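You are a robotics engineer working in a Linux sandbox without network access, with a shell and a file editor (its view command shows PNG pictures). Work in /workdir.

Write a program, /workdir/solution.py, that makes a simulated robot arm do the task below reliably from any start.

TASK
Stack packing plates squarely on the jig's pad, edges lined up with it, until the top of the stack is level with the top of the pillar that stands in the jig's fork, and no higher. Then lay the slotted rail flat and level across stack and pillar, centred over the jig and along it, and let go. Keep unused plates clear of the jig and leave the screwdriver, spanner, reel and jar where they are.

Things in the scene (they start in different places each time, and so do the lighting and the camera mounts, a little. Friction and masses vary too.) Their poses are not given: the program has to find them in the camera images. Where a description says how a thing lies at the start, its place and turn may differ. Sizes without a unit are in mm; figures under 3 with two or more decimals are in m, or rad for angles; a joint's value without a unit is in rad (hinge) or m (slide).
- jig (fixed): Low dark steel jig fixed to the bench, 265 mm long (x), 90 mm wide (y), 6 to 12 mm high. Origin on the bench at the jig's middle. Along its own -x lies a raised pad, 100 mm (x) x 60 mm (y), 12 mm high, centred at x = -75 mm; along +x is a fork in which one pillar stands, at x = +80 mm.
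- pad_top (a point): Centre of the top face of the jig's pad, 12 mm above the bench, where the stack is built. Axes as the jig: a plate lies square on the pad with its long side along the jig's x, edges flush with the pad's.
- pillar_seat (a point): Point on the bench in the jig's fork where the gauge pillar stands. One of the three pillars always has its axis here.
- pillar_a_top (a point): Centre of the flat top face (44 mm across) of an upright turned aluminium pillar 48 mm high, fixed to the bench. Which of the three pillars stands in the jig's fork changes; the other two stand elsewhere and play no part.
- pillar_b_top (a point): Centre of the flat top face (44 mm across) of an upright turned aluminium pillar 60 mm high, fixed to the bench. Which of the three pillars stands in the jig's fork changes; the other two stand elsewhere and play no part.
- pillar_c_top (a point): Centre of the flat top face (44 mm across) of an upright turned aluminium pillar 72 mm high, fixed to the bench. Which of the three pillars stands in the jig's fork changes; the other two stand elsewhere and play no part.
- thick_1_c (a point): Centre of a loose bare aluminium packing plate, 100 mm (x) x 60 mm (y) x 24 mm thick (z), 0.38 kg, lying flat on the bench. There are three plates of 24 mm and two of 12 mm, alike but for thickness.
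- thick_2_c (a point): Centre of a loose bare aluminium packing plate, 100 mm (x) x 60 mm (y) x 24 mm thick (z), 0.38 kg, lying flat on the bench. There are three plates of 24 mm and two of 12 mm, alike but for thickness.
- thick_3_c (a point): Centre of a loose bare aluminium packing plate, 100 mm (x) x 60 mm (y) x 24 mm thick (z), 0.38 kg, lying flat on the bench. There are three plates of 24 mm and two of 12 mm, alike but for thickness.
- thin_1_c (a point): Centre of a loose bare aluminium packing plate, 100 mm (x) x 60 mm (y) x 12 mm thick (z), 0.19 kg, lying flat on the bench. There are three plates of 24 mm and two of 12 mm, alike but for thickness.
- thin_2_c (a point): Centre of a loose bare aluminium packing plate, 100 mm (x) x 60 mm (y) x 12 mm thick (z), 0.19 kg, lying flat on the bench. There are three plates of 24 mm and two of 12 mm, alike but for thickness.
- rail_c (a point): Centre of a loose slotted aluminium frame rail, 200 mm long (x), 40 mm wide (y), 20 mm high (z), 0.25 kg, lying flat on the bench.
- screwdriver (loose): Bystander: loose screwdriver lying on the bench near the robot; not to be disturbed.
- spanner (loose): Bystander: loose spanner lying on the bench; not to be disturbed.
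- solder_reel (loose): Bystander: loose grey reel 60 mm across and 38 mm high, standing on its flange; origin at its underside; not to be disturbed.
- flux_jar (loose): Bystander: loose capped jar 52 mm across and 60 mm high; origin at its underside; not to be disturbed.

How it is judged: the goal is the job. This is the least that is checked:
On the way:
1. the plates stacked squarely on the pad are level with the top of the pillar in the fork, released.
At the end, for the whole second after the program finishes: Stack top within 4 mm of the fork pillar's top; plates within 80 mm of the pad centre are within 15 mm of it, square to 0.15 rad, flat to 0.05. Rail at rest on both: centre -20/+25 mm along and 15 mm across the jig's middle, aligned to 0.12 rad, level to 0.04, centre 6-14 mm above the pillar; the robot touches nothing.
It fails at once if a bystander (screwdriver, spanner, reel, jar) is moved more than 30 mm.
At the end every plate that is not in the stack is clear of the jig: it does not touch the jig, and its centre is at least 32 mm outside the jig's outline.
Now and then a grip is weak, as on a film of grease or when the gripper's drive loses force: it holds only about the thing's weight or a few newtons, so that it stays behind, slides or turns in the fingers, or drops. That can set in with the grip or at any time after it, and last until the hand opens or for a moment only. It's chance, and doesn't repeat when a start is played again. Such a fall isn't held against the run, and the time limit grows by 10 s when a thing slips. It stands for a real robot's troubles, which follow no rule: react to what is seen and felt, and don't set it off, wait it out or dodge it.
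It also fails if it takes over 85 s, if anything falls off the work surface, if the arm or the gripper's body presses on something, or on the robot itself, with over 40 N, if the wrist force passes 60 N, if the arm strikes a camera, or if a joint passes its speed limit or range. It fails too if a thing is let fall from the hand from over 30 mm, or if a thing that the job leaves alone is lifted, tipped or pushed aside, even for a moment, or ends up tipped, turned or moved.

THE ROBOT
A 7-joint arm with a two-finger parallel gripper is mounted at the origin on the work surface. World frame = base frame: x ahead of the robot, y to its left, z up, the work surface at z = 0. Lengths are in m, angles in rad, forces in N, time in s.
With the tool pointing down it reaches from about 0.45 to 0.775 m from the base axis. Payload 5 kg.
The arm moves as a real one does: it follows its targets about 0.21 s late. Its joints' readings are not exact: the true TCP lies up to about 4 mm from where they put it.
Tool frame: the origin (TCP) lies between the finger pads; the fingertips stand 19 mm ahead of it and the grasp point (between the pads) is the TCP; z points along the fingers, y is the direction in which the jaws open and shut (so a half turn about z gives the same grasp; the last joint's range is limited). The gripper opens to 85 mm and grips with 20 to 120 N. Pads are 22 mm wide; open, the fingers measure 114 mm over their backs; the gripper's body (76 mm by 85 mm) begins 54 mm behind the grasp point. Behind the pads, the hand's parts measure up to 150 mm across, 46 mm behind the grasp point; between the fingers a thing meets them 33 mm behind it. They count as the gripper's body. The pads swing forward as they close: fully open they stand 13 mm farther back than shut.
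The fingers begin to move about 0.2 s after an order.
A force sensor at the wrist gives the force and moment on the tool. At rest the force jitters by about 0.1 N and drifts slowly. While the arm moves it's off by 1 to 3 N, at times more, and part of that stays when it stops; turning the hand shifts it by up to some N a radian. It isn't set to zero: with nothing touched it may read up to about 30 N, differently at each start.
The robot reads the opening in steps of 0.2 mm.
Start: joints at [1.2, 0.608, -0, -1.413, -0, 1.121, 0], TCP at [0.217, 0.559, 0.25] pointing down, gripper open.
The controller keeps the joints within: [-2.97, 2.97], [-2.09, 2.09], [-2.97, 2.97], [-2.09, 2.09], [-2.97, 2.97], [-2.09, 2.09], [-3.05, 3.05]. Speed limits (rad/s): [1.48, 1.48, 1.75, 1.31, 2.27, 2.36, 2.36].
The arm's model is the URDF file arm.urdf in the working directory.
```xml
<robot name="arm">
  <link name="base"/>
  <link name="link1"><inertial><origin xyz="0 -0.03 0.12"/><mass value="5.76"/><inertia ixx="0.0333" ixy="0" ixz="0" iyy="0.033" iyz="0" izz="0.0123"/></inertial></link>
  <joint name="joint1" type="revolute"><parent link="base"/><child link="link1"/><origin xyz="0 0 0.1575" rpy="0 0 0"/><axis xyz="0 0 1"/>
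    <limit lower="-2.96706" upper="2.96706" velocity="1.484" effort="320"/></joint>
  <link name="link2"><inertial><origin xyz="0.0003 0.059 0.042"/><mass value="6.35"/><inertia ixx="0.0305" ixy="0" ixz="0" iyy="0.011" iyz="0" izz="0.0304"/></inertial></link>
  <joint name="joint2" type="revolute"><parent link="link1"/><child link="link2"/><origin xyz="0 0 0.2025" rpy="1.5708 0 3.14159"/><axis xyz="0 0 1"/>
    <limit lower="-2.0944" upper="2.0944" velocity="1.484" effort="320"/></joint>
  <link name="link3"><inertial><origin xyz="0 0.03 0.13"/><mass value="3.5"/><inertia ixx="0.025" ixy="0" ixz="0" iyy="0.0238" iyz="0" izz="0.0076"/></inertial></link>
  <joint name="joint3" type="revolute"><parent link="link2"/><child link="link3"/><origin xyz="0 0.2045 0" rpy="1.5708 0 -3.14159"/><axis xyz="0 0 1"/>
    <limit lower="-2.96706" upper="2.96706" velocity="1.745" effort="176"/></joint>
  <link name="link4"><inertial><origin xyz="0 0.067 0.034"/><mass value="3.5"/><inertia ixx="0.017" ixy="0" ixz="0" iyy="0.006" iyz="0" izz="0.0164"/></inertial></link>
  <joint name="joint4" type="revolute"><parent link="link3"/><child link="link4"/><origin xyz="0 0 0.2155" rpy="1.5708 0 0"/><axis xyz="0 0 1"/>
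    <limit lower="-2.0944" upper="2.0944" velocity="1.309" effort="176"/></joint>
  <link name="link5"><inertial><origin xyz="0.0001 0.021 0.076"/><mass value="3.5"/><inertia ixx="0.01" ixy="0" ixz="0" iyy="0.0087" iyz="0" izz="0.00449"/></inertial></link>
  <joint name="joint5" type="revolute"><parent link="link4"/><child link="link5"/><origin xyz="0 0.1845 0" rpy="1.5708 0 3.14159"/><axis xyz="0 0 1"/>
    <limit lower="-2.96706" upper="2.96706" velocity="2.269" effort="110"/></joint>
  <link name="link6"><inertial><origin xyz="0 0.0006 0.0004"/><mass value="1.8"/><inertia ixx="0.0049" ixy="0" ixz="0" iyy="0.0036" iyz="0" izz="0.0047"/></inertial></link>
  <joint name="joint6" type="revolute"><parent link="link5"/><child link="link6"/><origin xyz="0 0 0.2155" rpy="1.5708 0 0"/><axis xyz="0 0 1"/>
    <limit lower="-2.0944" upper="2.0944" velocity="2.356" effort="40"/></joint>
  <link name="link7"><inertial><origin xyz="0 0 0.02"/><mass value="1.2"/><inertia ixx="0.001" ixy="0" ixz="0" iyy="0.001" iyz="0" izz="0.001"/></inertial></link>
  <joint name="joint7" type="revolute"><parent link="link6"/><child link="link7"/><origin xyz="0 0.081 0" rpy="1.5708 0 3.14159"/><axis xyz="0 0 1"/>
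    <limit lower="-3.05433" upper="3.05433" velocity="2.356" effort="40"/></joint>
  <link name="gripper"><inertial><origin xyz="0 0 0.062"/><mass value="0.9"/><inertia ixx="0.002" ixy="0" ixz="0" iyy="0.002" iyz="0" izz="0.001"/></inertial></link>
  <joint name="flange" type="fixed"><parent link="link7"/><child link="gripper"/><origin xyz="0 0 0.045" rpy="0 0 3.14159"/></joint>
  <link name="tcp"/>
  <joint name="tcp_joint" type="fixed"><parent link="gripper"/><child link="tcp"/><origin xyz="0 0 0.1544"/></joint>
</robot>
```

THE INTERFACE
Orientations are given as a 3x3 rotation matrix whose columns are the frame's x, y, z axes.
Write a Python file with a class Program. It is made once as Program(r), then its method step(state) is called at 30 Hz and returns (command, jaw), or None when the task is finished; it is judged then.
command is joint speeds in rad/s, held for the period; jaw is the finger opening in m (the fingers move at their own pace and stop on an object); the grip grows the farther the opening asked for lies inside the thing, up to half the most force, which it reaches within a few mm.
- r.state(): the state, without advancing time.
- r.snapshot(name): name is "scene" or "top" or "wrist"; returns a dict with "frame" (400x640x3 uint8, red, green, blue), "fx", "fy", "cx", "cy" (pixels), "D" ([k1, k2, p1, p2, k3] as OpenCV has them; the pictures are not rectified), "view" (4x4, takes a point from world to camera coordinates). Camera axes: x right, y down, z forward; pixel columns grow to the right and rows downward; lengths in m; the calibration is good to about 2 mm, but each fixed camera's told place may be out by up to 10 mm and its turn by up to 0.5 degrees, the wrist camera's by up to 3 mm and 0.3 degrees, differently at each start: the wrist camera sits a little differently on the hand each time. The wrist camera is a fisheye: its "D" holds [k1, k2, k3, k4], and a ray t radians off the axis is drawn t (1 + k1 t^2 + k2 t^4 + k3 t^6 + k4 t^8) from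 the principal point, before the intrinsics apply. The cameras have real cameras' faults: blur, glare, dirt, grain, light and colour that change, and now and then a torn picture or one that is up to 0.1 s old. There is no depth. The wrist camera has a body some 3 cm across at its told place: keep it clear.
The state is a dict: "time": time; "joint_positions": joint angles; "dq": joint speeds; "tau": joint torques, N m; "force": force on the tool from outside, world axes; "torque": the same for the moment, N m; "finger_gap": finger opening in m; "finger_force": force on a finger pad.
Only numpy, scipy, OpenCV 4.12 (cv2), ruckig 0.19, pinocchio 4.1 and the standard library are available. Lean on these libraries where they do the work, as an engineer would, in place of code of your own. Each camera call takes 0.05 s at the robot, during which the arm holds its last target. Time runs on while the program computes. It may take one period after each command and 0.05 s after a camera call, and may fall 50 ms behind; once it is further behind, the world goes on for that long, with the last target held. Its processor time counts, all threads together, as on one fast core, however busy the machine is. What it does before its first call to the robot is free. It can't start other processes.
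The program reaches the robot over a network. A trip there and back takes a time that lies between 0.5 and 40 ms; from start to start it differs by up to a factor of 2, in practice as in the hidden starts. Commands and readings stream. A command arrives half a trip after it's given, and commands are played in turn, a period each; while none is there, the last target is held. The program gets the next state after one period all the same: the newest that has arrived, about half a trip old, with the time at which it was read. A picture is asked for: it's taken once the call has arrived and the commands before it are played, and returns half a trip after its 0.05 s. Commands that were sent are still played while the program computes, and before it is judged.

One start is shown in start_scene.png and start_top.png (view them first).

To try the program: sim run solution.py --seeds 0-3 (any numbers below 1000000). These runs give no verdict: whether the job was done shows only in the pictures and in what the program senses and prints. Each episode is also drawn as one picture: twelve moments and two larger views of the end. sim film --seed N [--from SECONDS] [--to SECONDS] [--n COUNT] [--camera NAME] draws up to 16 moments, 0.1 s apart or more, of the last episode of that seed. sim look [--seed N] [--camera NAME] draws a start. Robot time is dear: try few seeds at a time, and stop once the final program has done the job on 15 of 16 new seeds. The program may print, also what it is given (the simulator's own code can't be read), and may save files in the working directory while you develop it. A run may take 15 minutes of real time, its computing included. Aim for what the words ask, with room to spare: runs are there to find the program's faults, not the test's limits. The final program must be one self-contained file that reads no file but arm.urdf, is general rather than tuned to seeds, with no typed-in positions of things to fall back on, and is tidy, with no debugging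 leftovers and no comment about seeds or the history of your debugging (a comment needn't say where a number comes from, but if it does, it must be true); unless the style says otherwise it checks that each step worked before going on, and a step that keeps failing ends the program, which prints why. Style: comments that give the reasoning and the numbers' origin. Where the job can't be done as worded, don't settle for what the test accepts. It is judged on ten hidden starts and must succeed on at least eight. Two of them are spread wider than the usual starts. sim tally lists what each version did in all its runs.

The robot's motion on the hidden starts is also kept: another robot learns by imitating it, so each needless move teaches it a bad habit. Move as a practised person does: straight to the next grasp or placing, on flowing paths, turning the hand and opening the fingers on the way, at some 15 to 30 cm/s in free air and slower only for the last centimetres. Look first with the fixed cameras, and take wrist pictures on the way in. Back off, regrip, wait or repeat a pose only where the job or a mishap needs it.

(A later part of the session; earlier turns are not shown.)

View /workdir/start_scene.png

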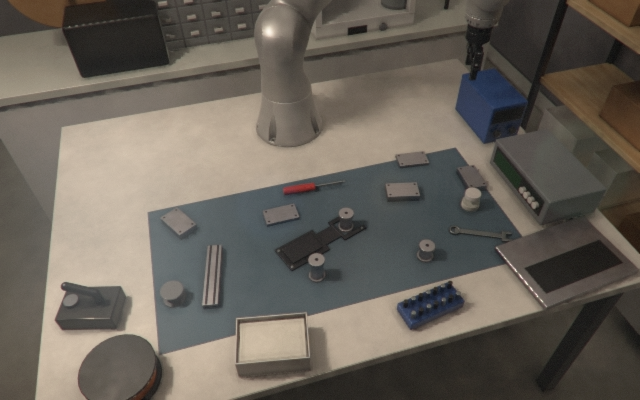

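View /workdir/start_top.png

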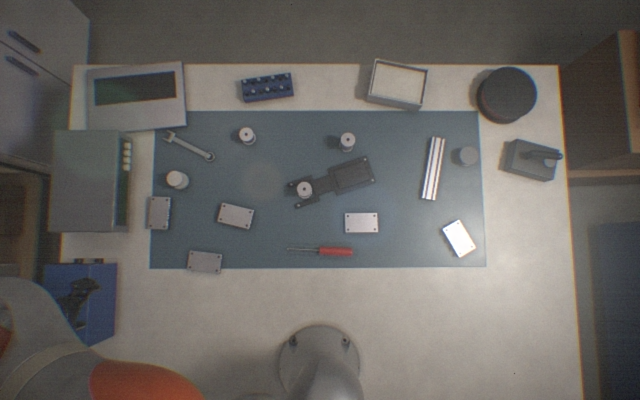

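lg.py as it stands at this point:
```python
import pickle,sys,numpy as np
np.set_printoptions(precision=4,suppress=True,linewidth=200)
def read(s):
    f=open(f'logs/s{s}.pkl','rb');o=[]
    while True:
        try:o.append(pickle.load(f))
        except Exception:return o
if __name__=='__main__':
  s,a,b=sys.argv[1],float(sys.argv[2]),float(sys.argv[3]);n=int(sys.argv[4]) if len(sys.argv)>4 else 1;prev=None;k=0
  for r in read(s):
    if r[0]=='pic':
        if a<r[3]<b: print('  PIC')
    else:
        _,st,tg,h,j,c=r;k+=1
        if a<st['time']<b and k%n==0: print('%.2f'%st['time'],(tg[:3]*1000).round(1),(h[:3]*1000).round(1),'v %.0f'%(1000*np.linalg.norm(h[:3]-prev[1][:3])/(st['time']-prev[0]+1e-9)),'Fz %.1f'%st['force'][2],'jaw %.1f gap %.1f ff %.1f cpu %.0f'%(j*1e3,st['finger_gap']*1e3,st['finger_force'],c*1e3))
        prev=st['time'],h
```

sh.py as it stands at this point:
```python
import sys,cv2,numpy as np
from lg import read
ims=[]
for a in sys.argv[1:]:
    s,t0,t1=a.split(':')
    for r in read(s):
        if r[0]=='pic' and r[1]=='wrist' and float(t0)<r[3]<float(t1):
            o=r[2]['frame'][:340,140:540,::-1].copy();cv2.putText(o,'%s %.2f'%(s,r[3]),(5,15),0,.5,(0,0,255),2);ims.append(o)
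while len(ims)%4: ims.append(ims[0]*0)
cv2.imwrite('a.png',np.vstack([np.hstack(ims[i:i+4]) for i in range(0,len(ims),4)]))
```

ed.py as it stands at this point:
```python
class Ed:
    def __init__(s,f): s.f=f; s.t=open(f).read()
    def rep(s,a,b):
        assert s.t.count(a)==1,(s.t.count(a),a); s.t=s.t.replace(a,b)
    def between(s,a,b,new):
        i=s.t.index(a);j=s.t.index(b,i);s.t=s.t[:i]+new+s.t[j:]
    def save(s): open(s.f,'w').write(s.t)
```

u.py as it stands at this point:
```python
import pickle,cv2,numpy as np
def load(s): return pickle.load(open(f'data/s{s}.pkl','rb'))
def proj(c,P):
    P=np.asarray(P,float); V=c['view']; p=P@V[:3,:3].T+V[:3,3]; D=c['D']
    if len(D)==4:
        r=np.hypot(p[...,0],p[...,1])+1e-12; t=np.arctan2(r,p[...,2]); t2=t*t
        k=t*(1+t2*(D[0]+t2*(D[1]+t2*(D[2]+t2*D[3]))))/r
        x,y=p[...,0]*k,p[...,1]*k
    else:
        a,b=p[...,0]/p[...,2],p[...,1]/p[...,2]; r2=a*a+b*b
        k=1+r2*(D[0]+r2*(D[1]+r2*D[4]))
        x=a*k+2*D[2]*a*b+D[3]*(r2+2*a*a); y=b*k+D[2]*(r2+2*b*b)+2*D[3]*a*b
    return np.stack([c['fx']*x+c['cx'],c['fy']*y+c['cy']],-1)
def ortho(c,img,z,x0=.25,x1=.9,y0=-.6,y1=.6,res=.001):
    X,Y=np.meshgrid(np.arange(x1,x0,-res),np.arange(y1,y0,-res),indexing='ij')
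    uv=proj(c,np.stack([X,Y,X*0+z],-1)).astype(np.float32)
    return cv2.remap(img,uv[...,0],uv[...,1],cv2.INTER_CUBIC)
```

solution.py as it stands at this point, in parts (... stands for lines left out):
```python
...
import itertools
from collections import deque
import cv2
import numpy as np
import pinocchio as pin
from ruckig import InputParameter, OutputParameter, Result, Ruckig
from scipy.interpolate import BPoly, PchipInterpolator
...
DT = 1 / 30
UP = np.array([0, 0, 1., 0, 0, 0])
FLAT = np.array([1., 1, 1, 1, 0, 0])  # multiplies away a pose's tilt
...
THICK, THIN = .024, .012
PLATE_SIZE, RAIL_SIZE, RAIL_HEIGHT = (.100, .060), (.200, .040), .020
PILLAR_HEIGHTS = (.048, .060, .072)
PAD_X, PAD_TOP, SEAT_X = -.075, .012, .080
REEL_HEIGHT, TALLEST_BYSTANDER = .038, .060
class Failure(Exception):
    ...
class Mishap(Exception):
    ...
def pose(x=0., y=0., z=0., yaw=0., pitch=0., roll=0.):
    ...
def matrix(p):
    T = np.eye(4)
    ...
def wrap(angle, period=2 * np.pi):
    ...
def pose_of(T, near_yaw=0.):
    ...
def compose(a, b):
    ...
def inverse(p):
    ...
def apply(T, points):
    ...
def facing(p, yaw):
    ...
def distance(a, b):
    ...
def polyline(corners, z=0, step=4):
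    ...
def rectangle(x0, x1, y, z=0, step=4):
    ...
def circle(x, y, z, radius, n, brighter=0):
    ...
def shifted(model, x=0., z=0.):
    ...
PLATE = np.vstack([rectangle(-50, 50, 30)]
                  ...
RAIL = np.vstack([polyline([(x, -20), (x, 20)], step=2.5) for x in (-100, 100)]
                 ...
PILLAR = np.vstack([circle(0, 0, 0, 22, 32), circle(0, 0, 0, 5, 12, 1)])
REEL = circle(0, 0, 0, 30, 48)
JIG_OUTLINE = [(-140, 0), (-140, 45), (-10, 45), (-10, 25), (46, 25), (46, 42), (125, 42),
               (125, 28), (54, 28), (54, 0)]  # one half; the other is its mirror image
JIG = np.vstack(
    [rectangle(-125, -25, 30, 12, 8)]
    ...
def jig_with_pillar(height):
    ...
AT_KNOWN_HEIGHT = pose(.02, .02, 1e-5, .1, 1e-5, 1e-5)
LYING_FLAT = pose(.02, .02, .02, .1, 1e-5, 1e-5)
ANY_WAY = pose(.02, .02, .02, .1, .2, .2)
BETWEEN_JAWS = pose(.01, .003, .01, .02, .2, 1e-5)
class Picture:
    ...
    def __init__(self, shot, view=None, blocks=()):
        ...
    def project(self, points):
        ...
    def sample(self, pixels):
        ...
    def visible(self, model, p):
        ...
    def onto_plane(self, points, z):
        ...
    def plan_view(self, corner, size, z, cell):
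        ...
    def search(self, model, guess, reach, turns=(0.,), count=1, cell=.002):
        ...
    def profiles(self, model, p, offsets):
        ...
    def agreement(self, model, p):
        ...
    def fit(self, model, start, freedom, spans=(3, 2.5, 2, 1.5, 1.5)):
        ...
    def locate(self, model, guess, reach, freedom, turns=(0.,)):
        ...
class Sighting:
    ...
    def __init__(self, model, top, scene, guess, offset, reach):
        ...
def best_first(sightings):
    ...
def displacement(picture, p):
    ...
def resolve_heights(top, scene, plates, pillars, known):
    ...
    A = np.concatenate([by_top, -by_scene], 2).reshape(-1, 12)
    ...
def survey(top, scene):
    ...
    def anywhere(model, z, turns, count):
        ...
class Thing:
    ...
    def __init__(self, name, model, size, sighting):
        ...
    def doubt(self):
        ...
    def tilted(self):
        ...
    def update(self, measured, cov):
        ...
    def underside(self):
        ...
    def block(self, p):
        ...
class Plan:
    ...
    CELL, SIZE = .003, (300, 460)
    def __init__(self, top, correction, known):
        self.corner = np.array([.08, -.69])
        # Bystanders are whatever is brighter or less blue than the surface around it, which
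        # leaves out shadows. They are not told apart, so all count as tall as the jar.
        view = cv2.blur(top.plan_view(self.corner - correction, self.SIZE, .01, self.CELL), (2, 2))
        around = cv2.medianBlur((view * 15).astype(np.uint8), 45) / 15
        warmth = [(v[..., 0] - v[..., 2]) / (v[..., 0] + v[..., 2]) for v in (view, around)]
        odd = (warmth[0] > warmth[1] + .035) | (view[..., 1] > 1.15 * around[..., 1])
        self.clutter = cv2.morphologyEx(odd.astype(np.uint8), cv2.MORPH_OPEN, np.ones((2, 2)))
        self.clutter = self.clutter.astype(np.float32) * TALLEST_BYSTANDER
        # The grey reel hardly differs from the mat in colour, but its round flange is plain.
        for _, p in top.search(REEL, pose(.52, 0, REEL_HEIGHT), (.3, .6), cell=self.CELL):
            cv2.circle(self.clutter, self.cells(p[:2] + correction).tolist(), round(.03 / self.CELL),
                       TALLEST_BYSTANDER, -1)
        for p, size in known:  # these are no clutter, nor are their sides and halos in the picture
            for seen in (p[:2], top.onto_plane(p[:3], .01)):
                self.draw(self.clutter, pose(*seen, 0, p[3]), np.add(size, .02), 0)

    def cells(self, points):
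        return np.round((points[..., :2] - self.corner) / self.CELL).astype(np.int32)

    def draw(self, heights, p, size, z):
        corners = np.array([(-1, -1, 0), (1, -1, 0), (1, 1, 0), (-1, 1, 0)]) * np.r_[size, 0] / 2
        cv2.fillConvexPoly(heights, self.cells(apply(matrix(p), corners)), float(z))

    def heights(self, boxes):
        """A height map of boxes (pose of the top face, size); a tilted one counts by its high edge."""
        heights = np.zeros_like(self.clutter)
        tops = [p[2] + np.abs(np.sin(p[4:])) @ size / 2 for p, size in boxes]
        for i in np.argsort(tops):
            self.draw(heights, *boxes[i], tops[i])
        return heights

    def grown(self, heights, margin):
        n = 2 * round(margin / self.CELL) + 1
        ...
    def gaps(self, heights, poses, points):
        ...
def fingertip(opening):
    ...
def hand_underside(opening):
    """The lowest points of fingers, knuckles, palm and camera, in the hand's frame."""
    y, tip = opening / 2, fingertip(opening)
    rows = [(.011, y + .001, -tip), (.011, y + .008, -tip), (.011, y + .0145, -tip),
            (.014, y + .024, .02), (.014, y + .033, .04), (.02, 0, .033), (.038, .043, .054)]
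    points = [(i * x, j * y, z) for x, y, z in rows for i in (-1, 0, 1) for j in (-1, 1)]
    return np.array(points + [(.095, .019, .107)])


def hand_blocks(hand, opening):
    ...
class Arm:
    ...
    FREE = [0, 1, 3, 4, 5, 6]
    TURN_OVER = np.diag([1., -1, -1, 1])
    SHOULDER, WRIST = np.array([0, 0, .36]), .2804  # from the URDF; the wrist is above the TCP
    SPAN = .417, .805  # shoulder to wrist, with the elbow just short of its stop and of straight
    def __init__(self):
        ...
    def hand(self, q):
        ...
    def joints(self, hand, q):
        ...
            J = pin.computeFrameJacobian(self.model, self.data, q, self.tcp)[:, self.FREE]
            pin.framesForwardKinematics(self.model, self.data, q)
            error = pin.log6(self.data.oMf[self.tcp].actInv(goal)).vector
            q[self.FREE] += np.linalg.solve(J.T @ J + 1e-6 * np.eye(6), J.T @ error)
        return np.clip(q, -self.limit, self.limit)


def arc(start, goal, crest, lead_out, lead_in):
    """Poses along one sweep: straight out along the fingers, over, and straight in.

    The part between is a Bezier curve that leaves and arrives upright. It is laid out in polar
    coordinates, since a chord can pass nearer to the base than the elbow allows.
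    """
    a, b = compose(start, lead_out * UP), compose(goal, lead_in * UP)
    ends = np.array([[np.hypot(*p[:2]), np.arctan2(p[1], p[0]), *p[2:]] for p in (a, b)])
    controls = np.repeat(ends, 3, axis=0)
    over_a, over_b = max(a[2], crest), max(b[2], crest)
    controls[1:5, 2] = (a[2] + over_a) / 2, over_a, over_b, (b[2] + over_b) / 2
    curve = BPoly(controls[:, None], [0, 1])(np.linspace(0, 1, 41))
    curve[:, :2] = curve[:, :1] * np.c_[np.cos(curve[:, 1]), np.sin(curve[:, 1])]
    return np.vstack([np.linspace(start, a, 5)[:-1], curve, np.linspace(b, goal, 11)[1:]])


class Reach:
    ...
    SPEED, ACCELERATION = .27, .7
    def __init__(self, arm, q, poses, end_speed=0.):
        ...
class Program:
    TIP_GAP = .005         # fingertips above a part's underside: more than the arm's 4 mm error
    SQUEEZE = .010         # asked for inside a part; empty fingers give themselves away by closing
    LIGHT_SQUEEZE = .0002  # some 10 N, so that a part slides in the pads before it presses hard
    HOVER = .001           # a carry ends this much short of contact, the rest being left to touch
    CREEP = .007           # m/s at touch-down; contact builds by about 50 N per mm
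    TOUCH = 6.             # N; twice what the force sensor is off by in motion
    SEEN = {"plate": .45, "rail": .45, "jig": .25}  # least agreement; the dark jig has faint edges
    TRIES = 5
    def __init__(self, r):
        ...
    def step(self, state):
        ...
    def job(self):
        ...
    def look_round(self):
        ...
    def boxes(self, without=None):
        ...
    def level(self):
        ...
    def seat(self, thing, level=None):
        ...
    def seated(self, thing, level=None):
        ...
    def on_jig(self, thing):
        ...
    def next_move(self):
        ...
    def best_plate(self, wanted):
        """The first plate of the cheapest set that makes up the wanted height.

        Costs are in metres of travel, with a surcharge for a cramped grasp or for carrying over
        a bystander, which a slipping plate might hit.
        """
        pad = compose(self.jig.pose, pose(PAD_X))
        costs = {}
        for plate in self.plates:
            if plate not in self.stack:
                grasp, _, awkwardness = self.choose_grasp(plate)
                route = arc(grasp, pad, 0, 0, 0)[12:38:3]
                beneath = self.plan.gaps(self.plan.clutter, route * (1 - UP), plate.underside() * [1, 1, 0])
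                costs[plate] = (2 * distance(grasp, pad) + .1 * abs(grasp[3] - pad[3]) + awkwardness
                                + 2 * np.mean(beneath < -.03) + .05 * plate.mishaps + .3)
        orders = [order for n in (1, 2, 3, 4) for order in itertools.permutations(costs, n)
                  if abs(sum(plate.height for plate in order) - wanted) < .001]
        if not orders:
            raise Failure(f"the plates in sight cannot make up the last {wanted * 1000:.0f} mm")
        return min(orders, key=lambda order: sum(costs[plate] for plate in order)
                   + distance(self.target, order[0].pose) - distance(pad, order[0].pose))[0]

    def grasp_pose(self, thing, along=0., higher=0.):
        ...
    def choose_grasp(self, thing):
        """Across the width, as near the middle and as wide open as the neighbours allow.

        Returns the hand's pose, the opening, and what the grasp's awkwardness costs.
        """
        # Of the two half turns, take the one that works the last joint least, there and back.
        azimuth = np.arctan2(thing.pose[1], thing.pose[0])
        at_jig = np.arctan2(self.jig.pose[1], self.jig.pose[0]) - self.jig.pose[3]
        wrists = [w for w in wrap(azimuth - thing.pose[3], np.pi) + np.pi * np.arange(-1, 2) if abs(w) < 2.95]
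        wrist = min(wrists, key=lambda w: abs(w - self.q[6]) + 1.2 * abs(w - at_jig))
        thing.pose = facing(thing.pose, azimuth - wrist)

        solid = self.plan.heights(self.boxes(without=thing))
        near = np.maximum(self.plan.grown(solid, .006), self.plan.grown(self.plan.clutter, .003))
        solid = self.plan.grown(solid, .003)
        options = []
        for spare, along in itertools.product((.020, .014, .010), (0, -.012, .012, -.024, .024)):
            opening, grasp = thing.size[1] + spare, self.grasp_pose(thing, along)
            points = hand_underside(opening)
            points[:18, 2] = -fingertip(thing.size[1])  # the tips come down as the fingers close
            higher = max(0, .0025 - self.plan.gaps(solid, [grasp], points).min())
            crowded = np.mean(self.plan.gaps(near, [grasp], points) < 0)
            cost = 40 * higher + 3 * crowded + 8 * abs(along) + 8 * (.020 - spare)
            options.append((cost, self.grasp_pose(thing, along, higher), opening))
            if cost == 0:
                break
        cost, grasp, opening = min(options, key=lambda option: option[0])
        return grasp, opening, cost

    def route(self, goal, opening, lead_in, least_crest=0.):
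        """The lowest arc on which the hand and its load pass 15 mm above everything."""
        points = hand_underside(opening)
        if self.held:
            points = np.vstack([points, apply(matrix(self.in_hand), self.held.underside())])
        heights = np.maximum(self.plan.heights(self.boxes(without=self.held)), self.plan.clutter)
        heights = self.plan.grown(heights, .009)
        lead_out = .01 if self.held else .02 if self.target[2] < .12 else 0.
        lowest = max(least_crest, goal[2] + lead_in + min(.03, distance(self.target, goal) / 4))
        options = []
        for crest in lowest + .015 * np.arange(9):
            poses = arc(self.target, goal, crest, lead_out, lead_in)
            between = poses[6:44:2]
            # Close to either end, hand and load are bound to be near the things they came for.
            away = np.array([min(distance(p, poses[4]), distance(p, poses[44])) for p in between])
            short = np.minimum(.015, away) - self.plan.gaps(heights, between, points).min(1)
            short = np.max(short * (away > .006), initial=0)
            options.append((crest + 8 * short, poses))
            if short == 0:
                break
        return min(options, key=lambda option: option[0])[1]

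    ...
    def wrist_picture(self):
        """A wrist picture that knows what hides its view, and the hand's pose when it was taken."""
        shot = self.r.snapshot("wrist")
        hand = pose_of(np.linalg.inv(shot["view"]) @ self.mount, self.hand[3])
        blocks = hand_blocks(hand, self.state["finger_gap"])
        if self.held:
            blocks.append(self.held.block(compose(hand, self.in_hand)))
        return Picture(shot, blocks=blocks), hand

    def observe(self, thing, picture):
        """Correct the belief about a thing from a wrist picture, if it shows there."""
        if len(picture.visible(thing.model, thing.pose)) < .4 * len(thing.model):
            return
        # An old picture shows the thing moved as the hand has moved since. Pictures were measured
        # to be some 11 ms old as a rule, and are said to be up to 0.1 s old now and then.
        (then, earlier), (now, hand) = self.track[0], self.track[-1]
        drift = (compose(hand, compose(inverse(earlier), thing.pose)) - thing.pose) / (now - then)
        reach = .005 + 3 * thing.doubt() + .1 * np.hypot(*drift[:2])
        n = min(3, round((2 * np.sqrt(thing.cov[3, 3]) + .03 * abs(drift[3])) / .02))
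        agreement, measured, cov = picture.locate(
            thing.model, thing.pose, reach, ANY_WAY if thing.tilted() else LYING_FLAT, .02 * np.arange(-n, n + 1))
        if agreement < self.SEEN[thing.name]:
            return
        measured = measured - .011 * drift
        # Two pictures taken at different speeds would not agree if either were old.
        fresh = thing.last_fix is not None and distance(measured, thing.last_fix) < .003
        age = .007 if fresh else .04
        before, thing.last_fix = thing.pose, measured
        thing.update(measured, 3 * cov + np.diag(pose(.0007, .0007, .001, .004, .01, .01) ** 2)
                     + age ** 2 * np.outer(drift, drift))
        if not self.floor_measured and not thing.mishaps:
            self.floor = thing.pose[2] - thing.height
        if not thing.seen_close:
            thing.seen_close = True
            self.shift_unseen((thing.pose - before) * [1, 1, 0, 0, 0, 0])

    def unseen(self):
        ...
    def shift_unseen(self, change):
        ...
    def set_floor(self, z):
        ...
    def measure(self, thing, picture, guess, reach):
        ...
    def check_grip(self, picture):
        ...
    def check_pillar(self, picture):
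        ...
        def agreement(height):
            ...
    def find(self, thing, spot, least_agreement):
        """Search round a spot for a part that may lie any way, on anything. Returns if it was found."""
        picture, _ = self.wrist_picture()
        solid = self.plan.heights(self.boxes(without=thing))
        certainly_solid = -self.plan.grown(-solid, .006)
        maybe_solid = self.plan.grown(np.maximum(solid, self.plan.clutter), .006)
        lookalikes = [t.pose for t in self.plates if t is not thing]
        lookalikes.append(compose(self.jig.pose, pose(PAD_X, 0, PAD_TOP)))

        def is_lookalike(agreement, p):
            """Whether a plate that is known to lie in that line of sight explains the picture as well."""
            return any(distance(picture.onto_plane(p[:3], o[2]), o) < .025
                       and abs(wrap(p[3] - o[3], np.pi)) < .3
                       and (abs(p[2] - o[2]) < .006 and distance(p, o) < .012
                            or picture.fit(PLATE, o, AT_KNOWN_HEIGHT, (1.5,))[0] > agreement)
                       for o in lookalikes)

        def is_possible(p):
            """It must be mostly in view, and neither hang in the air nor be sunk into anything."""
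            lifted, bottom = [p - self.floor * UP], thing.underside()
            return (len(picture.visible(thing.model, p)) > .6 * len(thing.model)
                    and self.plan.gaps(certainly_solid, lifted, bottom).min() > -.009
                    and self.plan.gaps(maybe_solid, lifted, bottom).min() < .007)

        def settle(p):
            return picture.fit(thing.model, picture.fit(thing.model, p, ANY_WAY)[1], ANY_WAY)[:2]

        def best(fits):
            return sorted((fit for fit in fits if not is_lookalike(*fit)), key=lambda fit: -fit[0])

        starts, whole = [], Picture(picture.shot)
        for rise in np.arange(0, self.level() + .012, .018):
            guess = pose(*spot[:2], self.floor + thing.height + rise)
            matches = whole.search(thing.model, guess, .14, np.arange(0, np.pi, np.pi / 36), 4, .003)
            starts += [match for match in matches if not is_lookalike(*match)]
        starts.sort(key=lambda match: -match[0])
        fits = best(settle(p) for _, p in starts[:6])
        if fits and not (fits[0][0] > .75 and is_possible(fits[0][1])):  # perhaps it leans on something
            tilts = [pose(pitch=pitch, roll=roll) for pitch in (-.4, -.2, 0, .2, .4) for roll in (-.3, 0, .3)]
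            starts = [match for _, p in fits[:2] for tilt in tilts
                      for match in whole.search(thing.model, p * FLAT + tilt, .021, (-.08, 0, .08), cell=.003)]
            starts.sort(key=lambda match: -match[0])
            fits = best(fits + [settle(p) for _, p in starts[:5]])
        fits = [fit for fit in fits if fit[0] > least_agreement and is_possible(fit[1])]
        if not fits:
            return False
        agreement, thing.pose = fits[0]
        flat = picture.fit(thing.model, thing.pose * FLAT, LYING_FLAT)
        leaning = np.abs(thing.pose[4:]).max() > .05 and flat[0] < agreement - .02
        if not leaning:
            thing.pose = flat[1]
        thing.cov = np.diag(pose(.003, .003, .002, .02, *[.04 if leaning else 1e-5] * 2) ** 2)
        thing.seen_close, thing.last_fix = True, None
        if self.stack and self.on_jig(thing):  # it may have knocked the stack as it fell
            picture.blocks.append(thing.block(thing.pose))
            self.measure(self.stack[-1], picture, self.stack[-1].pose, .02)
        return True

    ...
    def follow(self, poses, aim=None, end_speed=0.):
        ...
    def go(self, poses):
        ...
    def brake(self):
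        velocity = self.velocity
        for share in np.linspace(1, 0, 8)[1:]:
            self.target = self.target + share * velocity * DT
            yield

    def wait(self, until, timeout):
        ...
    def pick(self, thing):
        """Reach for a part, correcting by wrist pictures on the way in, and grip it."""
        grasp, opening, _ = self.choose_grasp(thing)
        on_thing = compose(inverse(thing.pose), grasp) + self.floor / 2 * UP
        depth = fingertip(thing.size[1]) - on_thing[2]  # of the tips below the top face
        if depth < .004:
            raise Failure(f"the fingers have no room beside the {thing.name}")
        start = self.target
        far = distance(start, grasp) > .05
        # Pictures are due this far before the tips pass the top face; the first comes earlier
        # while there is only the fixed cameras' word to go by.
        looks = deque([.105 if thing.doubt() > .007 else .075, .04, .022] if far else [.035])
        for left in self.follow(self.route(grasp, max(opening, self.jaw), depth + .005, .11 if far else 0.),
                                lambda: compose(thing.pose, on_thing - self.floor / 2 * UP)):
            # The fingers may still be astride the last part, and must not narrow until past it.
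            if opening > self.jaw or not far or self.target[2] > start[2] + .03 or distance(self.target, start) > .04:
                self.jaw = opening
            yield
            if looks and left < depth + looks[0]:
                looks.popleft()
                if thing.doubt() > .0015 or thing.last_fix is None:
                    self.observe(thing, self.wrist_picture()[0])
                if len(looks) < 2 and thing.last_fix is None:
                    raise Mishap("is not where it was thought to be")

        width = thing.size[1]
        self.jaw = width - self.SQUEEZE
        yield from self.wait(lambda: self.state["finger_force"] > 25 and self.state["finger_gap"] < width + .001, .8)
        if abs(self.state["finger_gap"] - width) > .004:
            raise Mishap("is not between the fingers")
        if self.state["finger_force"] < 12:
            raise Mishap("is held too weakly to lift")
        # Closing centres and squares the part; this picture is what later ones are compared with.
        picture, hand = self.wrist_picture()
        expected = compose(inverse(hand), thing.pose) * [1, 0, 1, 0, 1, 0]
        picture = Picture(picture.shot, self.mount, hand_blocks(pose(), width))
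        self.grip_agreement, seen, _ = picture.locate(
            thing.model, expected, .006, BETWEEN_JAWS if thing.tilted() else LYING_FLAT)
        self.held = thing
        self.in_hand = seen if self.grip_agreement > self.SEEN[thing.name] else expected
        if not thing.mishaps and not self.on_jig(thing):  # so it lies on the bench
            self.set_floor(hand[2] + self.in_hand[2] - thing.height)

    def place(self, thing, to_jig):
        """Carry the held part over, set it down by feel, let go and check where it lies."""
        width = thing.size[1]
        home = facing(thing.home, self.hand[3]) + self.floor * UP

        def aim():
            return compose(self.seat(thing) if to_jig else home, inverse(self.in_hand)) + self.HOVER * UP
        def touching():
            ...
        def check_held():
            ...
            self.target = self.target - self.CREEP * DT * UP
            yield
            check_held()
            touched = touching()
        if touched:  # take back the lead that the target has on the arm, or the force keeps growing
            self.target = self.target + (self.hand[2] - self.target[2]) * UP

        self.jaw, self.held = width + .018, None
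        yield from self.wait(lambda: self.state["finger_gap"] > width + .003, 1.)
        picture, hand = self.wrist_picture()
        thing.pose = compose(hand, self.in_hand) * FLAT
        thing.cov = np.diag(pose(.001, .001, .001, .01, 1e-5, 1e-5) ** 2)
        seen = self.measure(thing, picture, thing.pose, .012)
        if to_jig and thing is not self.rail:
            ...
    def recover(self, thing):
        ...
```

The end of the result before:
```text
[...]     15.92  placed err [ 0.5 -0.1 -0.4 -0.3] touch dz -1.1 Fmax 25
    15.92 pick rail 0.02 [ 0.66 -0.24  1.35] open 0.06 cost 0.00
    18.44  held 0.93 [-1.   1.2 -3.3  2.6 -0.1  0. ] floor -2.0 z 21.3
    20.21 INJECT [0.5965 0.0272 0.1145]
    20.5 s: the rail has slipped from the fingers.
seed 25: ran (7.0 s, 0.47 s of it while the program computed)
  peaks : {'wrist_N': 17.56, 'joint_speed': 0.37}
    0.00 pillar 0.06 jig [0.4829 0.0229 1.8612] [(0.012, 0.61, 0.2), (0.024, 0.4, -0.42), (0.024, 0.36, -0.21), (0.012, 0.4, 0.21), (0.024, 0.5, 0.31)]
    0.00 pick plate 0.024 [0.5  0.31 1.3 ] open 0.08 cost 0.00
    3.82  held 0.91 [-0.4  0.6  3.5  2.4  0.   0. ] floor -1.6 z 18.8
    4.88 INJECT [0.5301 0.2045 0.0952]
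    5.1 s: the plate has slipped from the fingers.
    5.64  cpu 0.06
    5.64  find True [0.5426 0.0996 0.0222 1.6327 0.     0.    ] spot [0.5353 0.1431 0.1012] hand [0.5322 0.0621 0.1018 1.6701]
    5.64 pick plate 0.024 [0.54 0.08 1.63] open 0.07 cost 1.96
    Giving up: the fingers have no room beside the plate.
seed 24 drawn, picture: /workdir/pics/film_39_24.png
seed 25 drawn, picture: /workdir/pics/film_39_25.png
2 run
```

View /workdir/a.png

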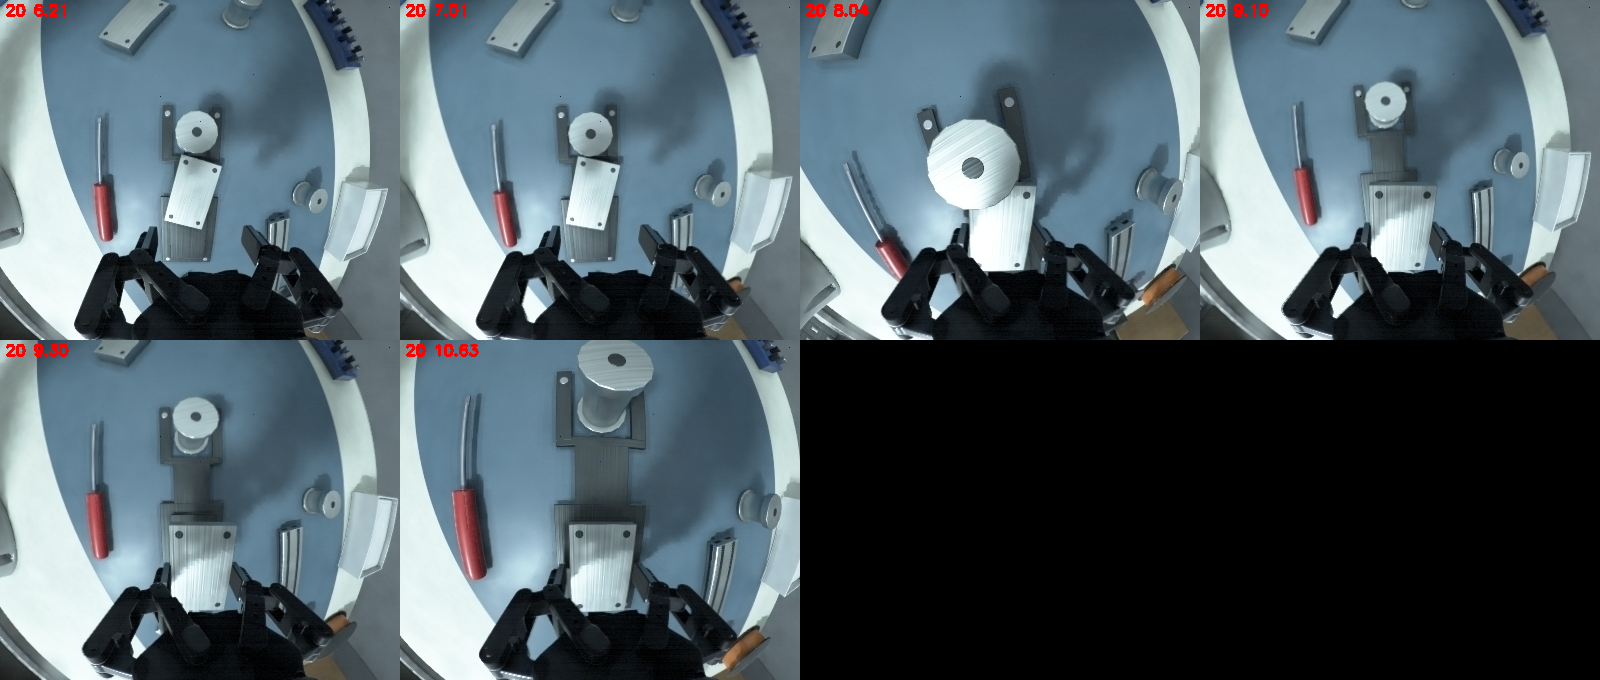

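```bash
cd /workdir; python3 lg.py 24 20.1 21; python3 lg.py 7 21.6 22.6 | cut -c1-130;  python3 sh.py 25:5.5:6 22:11.5:13.5 23:13:13.3 23:20.3:22.3 22:32:34
```

View /workdir/a.png

```text
  PIC
20.11 [583.6  50.7 100.9] [606.4   6.8 120.9] v 261 Fz 2.3 jaw 30.0 gap 38.7 ff 61.8 cpu 30
20.21 [582.7  52.4  96.8] [596.5  27.2 114.5] v 235 Fz 2.3 jaw 30.0 gap 38.7 ff 61.7 cpu 0
20.24 [582.2  53.2  92.6] [593.9  32.3 112.3] v 185 Fz 1.7 jaw 30.0 gap 38.7 ff 61.7 cpu 0
20.27 [582.   53.5  88.9] [591.7  36.4 110.4] v 152 Fz 2.1 jaw 30.0 gap 38.7 ff 61.7 cpu 0
20.31 [582.   53.6  85.8] [589.8  39.8 108.3] v 132 Fz 3.0 jaw 39.8 gap 38.7 ff 61.7 cpu 0
20.34 [582.   53.6  83. ] [588.2  42.8 105.9] v 123 Fz 2.7 jaw 39.8 gap 38.7 ff 61.7 cpu 0
20.38 [582.   53.6  80.7] [586.9  45.3 103.2] v 118 Fz 2.5 jaw 39.8 gap 38.7 ff 61.7 cpu 0
20.41 [582.   53.6  78.7] [585.7  47.3 100.2] v 113 Fz 2.4 jaw 39.8 gap 38.7 ff 61.7 cpu 0
20.44 [582.   53.6  76.9] [584.8  48.9  97.2] v 108 Fz 1.9 jaw 39.8 gap 40.2 ff 2.7 cpu 0
20.48 [582.   53.6  75.4] [584.1  50.1  94.1] v 100 Fz 3.8 jaw 65.0 gap 41.8 ff 0.0 cpu 0
20.51 [582.   53.6  74.2] [583.6  51.   91.2] v 93 Fz 3.7 jaw 65.0 gap 42.0 ff 0.0 cpu 0
20.54 [582.   53.6  73.2] [583.2  51.7  88.4] v 86 Fz 3.7 jaw 65.0 gap 42.0 ff 0.2 cpu 0
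20.57 [582.   53.6  72.4] [582.9  52.2  85.9] v 78 Fz 57.0 jaw 65.0 gap 42.0 ff 28.3 cpu 0
21.62 [612.3 -63.8 122. ] [ 636.6 -110.4  103.6] v 226 Fz -2.6 jaw 30.0 gap 38.7 ff 61.0 cpu 0
21.66 [608.5 -57.4 123.4] [ 633.7 -104.2  106.7] v 227 Fz -1.0 jaw 30.0 gap 38.7 ff 61.0 cpu 0
21.69 [604.6 -50.9 124.6] [630.6 -97.9 109.6] v 227 Fz 0.3 jaw 30.0 gap 38.7 ff 61.0 cpu 0
21.73 [600.7 -44.5 125.8] [627.5 -91.5 112.2] v 228 Fz -1.7 jaw 30.0 gap 38.7 ff 61.0 cpu 0
21.76 [596.6 -38.2 126.7] [624.2 -85.  114.6] v 228 Fz -1.5 jaw 30.0 gap 38.7 ff 61.0 cpu 0
21.79 [592.5 -31.9 127.6] [620.8 -78.6 116.7] v 227 Fz -1.7 jaw 30.0 gap 38.7 ff 61.0 cpu 0
21.82 [588.3 -25.7 128.3] [617.2 -72.1 118.6] v 228 Fz -0.4 jaw 30.0 gap 38.7 ff 61.0 cpu 0
21.86 [584.  -19.6 128.9] [613.6 -65.7 120.3] v 228 Fz -0.1 jaw 30.0 gap 38.7 ff 61.0 cpu 0
21.89 [579.6 -13.5 129.4] [609.9 -59.3 121.9] v 227 Fz 0.2 jaw 30.0 gap 38.7 ff 61.0 cpu 1
21.93 [575.2  -7.5 129.7] [606.1 -52.9 123.2] v 228 Fz -1.5 jaw 30.0 gap 38.7 ff 61.0 cpu 0
21.96 [570.6  -1.5 129.9] [602.2 -46.5 124.5] v 227 Fz -1.6 jaw 30.0 gap 38.7 ff 61.0 cpu 0
21.99 [566.    4.4 130. ] [598.2 -40.2 125.5] v 226 Fz -0.4 jaw 30.0 gap 38.7 ff 61.0 cpu 0
22.02 [561.3  10.2 129.9] [594.1 -33.9 126.5] v 227 Fz -0.6 jaw 30.0 gap 38.7 ff 61.0 cpu 0
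22.06 [556.5  15.9 129.6] [589.9 -27.7 127.3] v 226 Fz 0.3 jaw 30.0 gap 39.4 ff 29.1 cpu 0
22.09 [551.7  21.5 129.2] [585.6 -21.5 127.9] v 225 Fz -0.4 jaw 30.0 gap 39.5 ff 20.3 cpu 0
22.12 [546.9  26.9 128.5] [581.3 -15.4 128.4] v 225 Fz -1.1 jaw 30.0 gap 39.5 ff 17.7 cpu 0
22.16 [542.6  31.7 127.6] [576.8  -9.4 128.8] v 225 Fz -1.7 jaw 30.0 gap 38.2 ff 67.3 cpu 0
22.19 [538.6  36.  126.5] [572.3  -3.4 129. ] v 224 Fz -0.6 jaw 30.0 gap 38.2 ff 67.1 cpu 0
22.23 [535.   39.7 125.3] [567.8   2.4 129.1] v 224 Fz -0.6 jaw 30.0 gap 38.2 ff 67.1 cpu 0
  PIC
22.26 [531.9  42.9 123.8] [563.1   8.2 129. ] v 222 Fz -0.9 jaw 30.0 gap 38.2 ff 67.1 cpu 27
22.36 [529.3  45.4 122.4] [550.   23.8 127.6] v 204 Fz -1.0 jaw 30.0 gap 38.2 ff 67.1 cpu 0
22.39 [527.3  47.2 121. ] [546.5  27.7 127.1] v 159 Fz -1.2 jaw 30.0 gap 38.2 ff 67.1 cpu 0
22.43 [525.9  48.4 119.5] [543.5  31.  126.6] v 134 Fz -0.6 jaw 30.0 gap 38.2 ff 67.1 cpu 0
22.46 [525.2  49.  117.7] [540.7  33.9 125.9] v 122 Fz -1.6 jaw 30.0 gap 38.2 ff 67.1 cpu 0
22.49 [525.   49.  115.5] [538.1  36.6 125.1] v 116 Fz -1.3 jaw 39.8 gap 38.2 ff 67.1 cpu 0
22.52 [525.   48.8 113.3] [535.7  39.2 124.2] v 110 Fz -0.5 jaw 39.8 gap 38.2 ff 67.1 cpu 1
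22.56 [525.   48.7 111.1] [533.4  41.4 123.1] v 101 Fz -0.7 jaw 39.8 gap 38.2 ff 67.1 cpu 0
22.59 [525.   48.7 109.2] [531.5  43.3 121.8] v 89 Fz -0.3 jaw 39.8 gap 38.2 ff 67.1 cpu 0
```

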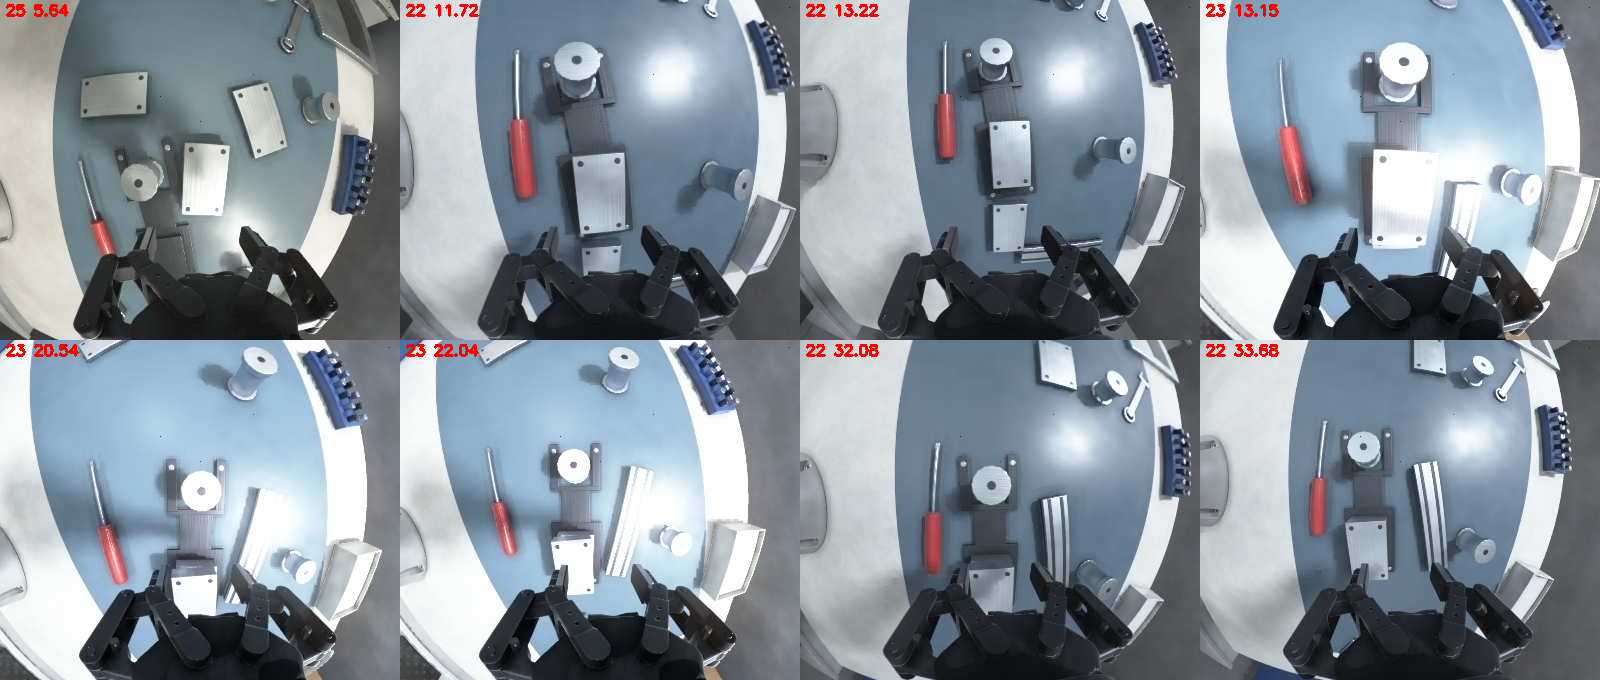

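```bash
cd /workdir; python3 - <<'E'
from ed import Ed
e=Ed('part2.py')
e.between("    def draw(","    def heights(",'''    def draw(self, heights, p, size, z):
        """Fill in an outline: a rectangle, or a disc if it is as long as it is wide."""
        if size[0] == size[1]:
            outline = circle(0, 0, 0, 500 * size[0], 16)[:, :3]
        else:
            outline = np.array([(-1, -1, 0), (1, -1, 0), (1, 1, 0), (-1, 1, 0)]) * np.r_[size, 0] / 2
        cv2.fillConvexPoly(heights, self.cells(apply(matrix(p), outline)), float(z))

''')
e.rep('''            cv2.circle(self.clutter, self.cells(p[:2] + correction).tolist(), round(.03 / self.CELL),
                       TALLEST_BYSTANDER, -1)
''','''            self.draw(self.clutter, p + pose(*correction), (.06, .06), TALLEST_BYSTANDER)
''')
e.rep("(.014, y + .024, .02), (.014, y + .033, .04), (.02, 0, .033), (.038, .043, .054)]","(.014, y + .02, .02), (.014, y + .027, .031), (.014, y + .033, .04),\n            (.02, 0, .033), (.038, .043, .054)]")
e.rep('''    coordinates, since a chord can pass nearer to the base than the elbow allows.
    """
    a, b = compose(start, lead_out * UP), compose(goal, lead_in * UP)
''','''    coordinates, since a chord can pass nearer to the base than the elbow allows.
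    """
    a, b = compose(start, lead_out * UP) + sidestep, compose(goal, lead_in * UP)
''')
e.rep("def arc(start, goal, crest, lead_out, lead_in):","def arc(start, goal, crest=0., lead_out=0., lead_in=0., sidestep=0.):")
e.rep("arc(grasp, pad, 0, 0, 0)","arc(grasp, pad)")
e.rep("poses = arc(self.target, goal, crest, lead_out, lead_in)","poses = arc(self.target, goal, crest, lead_out, lead_in, sidestep)")
e.rep('''        if self.held:
            points = np.vstack([points, apply(matrix(self.in_hand), self.held.underside())])
''','''        sidestep = pose()
        if self.held:
            points = np.vstack([points, apply(matrix(self.in_hand), self.held.underside())])
            # A part that fell against the pillar's waist must come out from under its head.
            part, head = compose(self.target, self.in_hand), compose(self.jig.pose, pose(SEAT_X, 0, self.pillar))
            toward = compose(inverse(part), head)[:2]
            outside = toward - np.clip(toward, -np.array(self.held.size) / 2, np.array(self.held.size) / 2)
            if part[2] < head[2] and 0 < np.hypot(*outside) < .026:
                sidestep = compose(part, pose(*-.007 * outside / np.hypot(*outside))) - part
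''')
e.rep("for spare, along in itertools.product((.020, .014, .010), (0, -.012, .012, -.024, .024)):","shifts = thing.size[0] * np.array([0, -.12, .12, -.24, .24, -.36, .36])\n        for spare, along in itertools.product((.020, .014, .010), shifts):")
e.rep("            cost = 40 * higher + 3 * crowded + 8 * abs(along) + 8 * (.020 - spare)\n","""            no_purchase = higher > thing.height - self.TIP_GAP - .004
            cost = 40 * higher + 10 * no_purchase + 3 * crowded + 8 * abs(along) + 8 * (.020 - spare)
""")
e.rep('''                costs[plate] = (2 * distance(grasp, pad) + .1 * abs(grasp[3] - pad[3]) + awkwardness
                                + 2 * np.mean(beneath < -.03) + .05 * plate.mishaps + .3)
''','''                overreach = max(0, abs(np.hypot(*grasp[:2]) - .6125) - .1625)  # beyond 0.45 to 0.775 m
                costs[plate] = (.3 + 2 * distance(grasp, pad) + .1 * abs(grasp[3] - pad[3]) + awkwardness
                                + 2 * np.mean(beneath < -.03) + 5 * overreach + .05 * plate.mishaps)
''')
e.rep('''        velocity = self.velocity
        for share''','''        """Stop smoothly, but stop going down at once: something may have fallen below the hand."""
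        velocity = self.velocity - min(0, self.velocity[2]) * UP
        self.target = self.target + max(0, self.hand[2] + .004 - self.target[2]) * UP
        for share''')
e.rep('''        start = self.target
        far = distance(start, grasp) > .05
''','''        start = self.target
        far = distance(start, grasp) > .05
        thing.last_fix = None
        thing.cov[:2, :2] += max(0, .003 ** 2 - thing.doubt() ** 2) * np.eye(2)
''')
e.rep("if thing.doubt() > .0015 or thing.last_fix is None:","if thing.doubt() > .0015:")
e.rep("        thing.seen_close, thing.last_fix = True, None\n","        thing.seen_close = True\n")
e.between("        self.grip_agreement, seen, _","        if not thing.mishaps and not self.on_jig",'''        self.grip_agreement, self.in_hand, _ = picture.locate(
            thing.model, expected, .006, BETWEEN_JAWS if thing.tilted() else LYING_FLAT)
        if self.grip_agreement < self.SEEN[thing.name]:
            self.grip_agreement, self.in_hand = 1., expected  # a later picture may do better
        self.held = thing
''')
e.between("    def place(self","        self.jaw, self.held = width + .018",'''    def check_held(self):
        # Only an empty hand both closes as far as it is asked to and feels nothing.
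        if self.state["finger_force"] < .2 and self.state["finger_gap"] < self.jaw + .002:
            raise Mishap("has slipped from the fingers")

    def touching(self):
        return self.lifts[-1] - np.median(list(self.lifts)[:6]) > self.TOUCH

    def carry(self, aim, to_jig):
        """Sweep the held part to just above its place. Returns False if it had to stop short.

        A sound grip's force is constant to a fraction of a newton. When it wavers the part may
        be moving, which calls for a picture once it is steady again. On the way down it calls
        for a stop, lest the fingertips land on top of a part that has just dropped.
        """
        width, start = self.held.size[1], self.hand
        looks = deque([.04] if self.jig.doubt() < .002 else [.07, .035, .02])
        grips, upset = deque(maxlen=4), False
        lifted, relaxed_at = self.state["force"][2] < self.unloaded + 3, None
        for left in self.follow(self.route(aim(), width, .014), aim, self.CREEP):
            yield
            self.check_held()
            now, height = self.state["time"], self.hand[2] - aim()[2]
            lifted |= self.hand[2] > start[2] + .004
            grips.append(self.state["finger_force"])
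            # The force changes of its own accord at lift-off, and 0.2 s after the grip is eased.
            if not lifted or (relaxed_at and .17 < now - relaxed_at < .36):
                grips.clear()
            wavers = len(grips) > 1 and np.ptp(grips) > 1.5
            if wavers and left < .07 and height > .005 and self.velocity[2] < 0:
                return False
            upset |= wavers or (not relaxed_at and self.state["finger_force"] < 20)
            due = looks and left < looks[0]
            if due:
                due = looks.popleft() > .03 or self.jig.doubt() > .0015
            if due or (upset and len(grips) == grips.maxlen and not wavers and not relaxed_at):
                picture, _ = self.wrist_picture()
                self.check_grip(picture)
                upset = False
                grips = deque([grips[-1]] if grips else [], grips.maxlen)
                if due and to_jig and self.jig.doubt() > .0015:
                    self.observe(self.jig, picture)
            if left < .02 and not relaxed_at:
                self.jaw, relaxed_at = width - self.LIGHT_SQUEEZE, now
            if relaxed_at and self.touching():
                break
        return True

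    def place(self, thing, to_jig):
        """Carry the held part over, set it down by feel, let go and check where it lies."""
        width = thing.size[1]
        home = facing(thing.home, self.hand[3]) + self.floor * UP

        def aim():
            return compose(self.seat(thing) if to_jig else home, inverse(self.in_hand)) + self.HOVER * UP

        for _ in range(self.TRIES):
            if (yield from self.carry(aim, to_jig)):
                break
            print(f"{self.state['time']:.1f} s: the grip on the {thing.name} wavers.")
            for _ in self.brake():
                yield
                self.check_held()
            self.check_grip(self.wrist_picture()[0])
        else:
            raise Failure(f"the grip on the {thing.name} will not hold steady")

        # No deeper than the fingertips allow: a greasy part would slide up without being felt.
        lowest = aim()[2] - self.HOVER - (self.TIP_GAP - .001)
        while not self.touching() and self.target[2] > lowest:
            self.target = self.target - self.CREEP * DT * UP
            yield
            self.check_held()
        if self.touching():  # take back the target's lead on the arm, or the force keeps growing
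            self.target = self.target + (self.hand[2] - self.target[2]) * UP

''')
e.rep("        lifted, relaxed_at = self.state[\"force\"][2] < self.unloaded + 3, None\n","        lifted, relaxed_at = False, None\n")
e.rep("lifted |= self.hand[2] > start[2] + .004","lifted |= np.linalg.norm((self.hand - start)[:3]) > .004")
e.rep("        lead_out = .01 if self.held else .02 if self.target[2] < .12 else 0.\n","""        # Straight up first if the hand is down among things, unless it is already over its goal.
        lead_out = .01 if self.held else .02
        if self.target[2] > .12 or (distance(self.target, goal) < .03 and self.target[2] > goal[2] + .005):
            lead_out, lead_in = 0., np.clip(self.target[2] - goal[2], 0, lead_in)
""")
e.rep("        lowest = max(least_crest, goal[2] + lead_in + min(.03, distance(self.target, goal) / 4))\n","        lowest = max(least_crest, goal[2] + lead_in + min(.03, distance(self.target, goal) / 4))\n")
e.save()
E
python3 - <<'E'
from u import *
d=load(7);r=[]
for z in (.09,.11,.13):
  r.append(np.hstack([ortho(d[c][0],np.median([k['frame'] for k in d[c]],0).astype(np.uint8),z,.05,.8,.45,.85,.0015)[...,::-1] for c in('top','scene')]))
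cv2.imwrite('a.png',np.hstack(r))
E
grep -n "def route" -A40 part2.py
```

View /workdir/a.png

```text
386:    def route(self, goal, opening, lead_in, least_crest=0.):
387-        """The lowest arc on which the hand and its load pass 15 mm above everything."""
388-        points = hand_underside(opening)
389-        sidestep = pose()
390-        if self.held:
391-            points = np.vstack([points, apply(matrix(self.in_hand), self.held.underside())])
392-            # A part that fell against the pillar's waist must come out from under its head.
393-            part, head = compose(self.target, self.in_hand), compose(self.jig.pose, pose(SEAT_X, 0, self.pillar))
394-            toward = compose(inverse(part), head)[:2]
395-            outside = toward - np.clip(toward, -np.array(self.held.size) / 2, np.array(self.held.size) / 2)
396-            if part[2] < head[2] and 0 < np.hypot(*outside) < .026:
397-                sidestep = compose(part, pose(*-.007 * outside / np.hypot(*outside))) - part
398-        heights = np.maximum(self.plan.heights(self.boxes(without=self.held)), self.plan.clutter)
399-        heights = self.plan.grown(heights, .009)
400-        # Straight up first if the hand is down among things, unless it is already over its goal.
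401-        lead_out = .01 if self.held else .02
402-        if self.target[2] > .12 or (distance(self.target, goal) < .03 and self.target[2] > goal[2] + .005):
403-            lead_out, lead_in = 0., np.clip(self.target[2] - goal[2], 0, lead_in)
404-        lowest = max(least_crest, goal[2] + lead_in + min(.03, distance(self.target, goal) / 4))
405-        options = []
406-        for crest in lowest + .015 * np.arange(9):
407-            poses = arc(self.target, goal, crest, lead_out, lead_in, sidestep)
408-            between = poses[6:44:2]
409-            # Close to either end, hand and load are bound to be near the things they came for.
410-            away = np.array([min(distance(p, poses[4]), distance(p, poses[44])) for p in between])
411-            short = np.minimum(.015, away) - self.plan.gaps(heights, between, points).min(1)
412-            short = np.max(short * (away > .006), initial=0)
413-            options.append((crest + 8 * short, poses))
414-            if short == 0:
415-                break
416-        return min(options, key=lambda option: option[0])[1]
417-
418-    # ---- seeing
419-
420-    def wrist_picture(self):
421-        """A wrist picture that knows what hides its view, and the hand's pose when it was taken."""
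422-        shot = self.r.snapshot("wrist")
423-        hand = pose_of(np.linalg.inv(shot["view"]) @ self.mount, self.hand[3])
424-        blocks = hand_blocks(hand, self.state["finger_gap"])
425-        if self.held:
426-            blocks.append(self.held.block(compose(hand, self.in_hand)))
```

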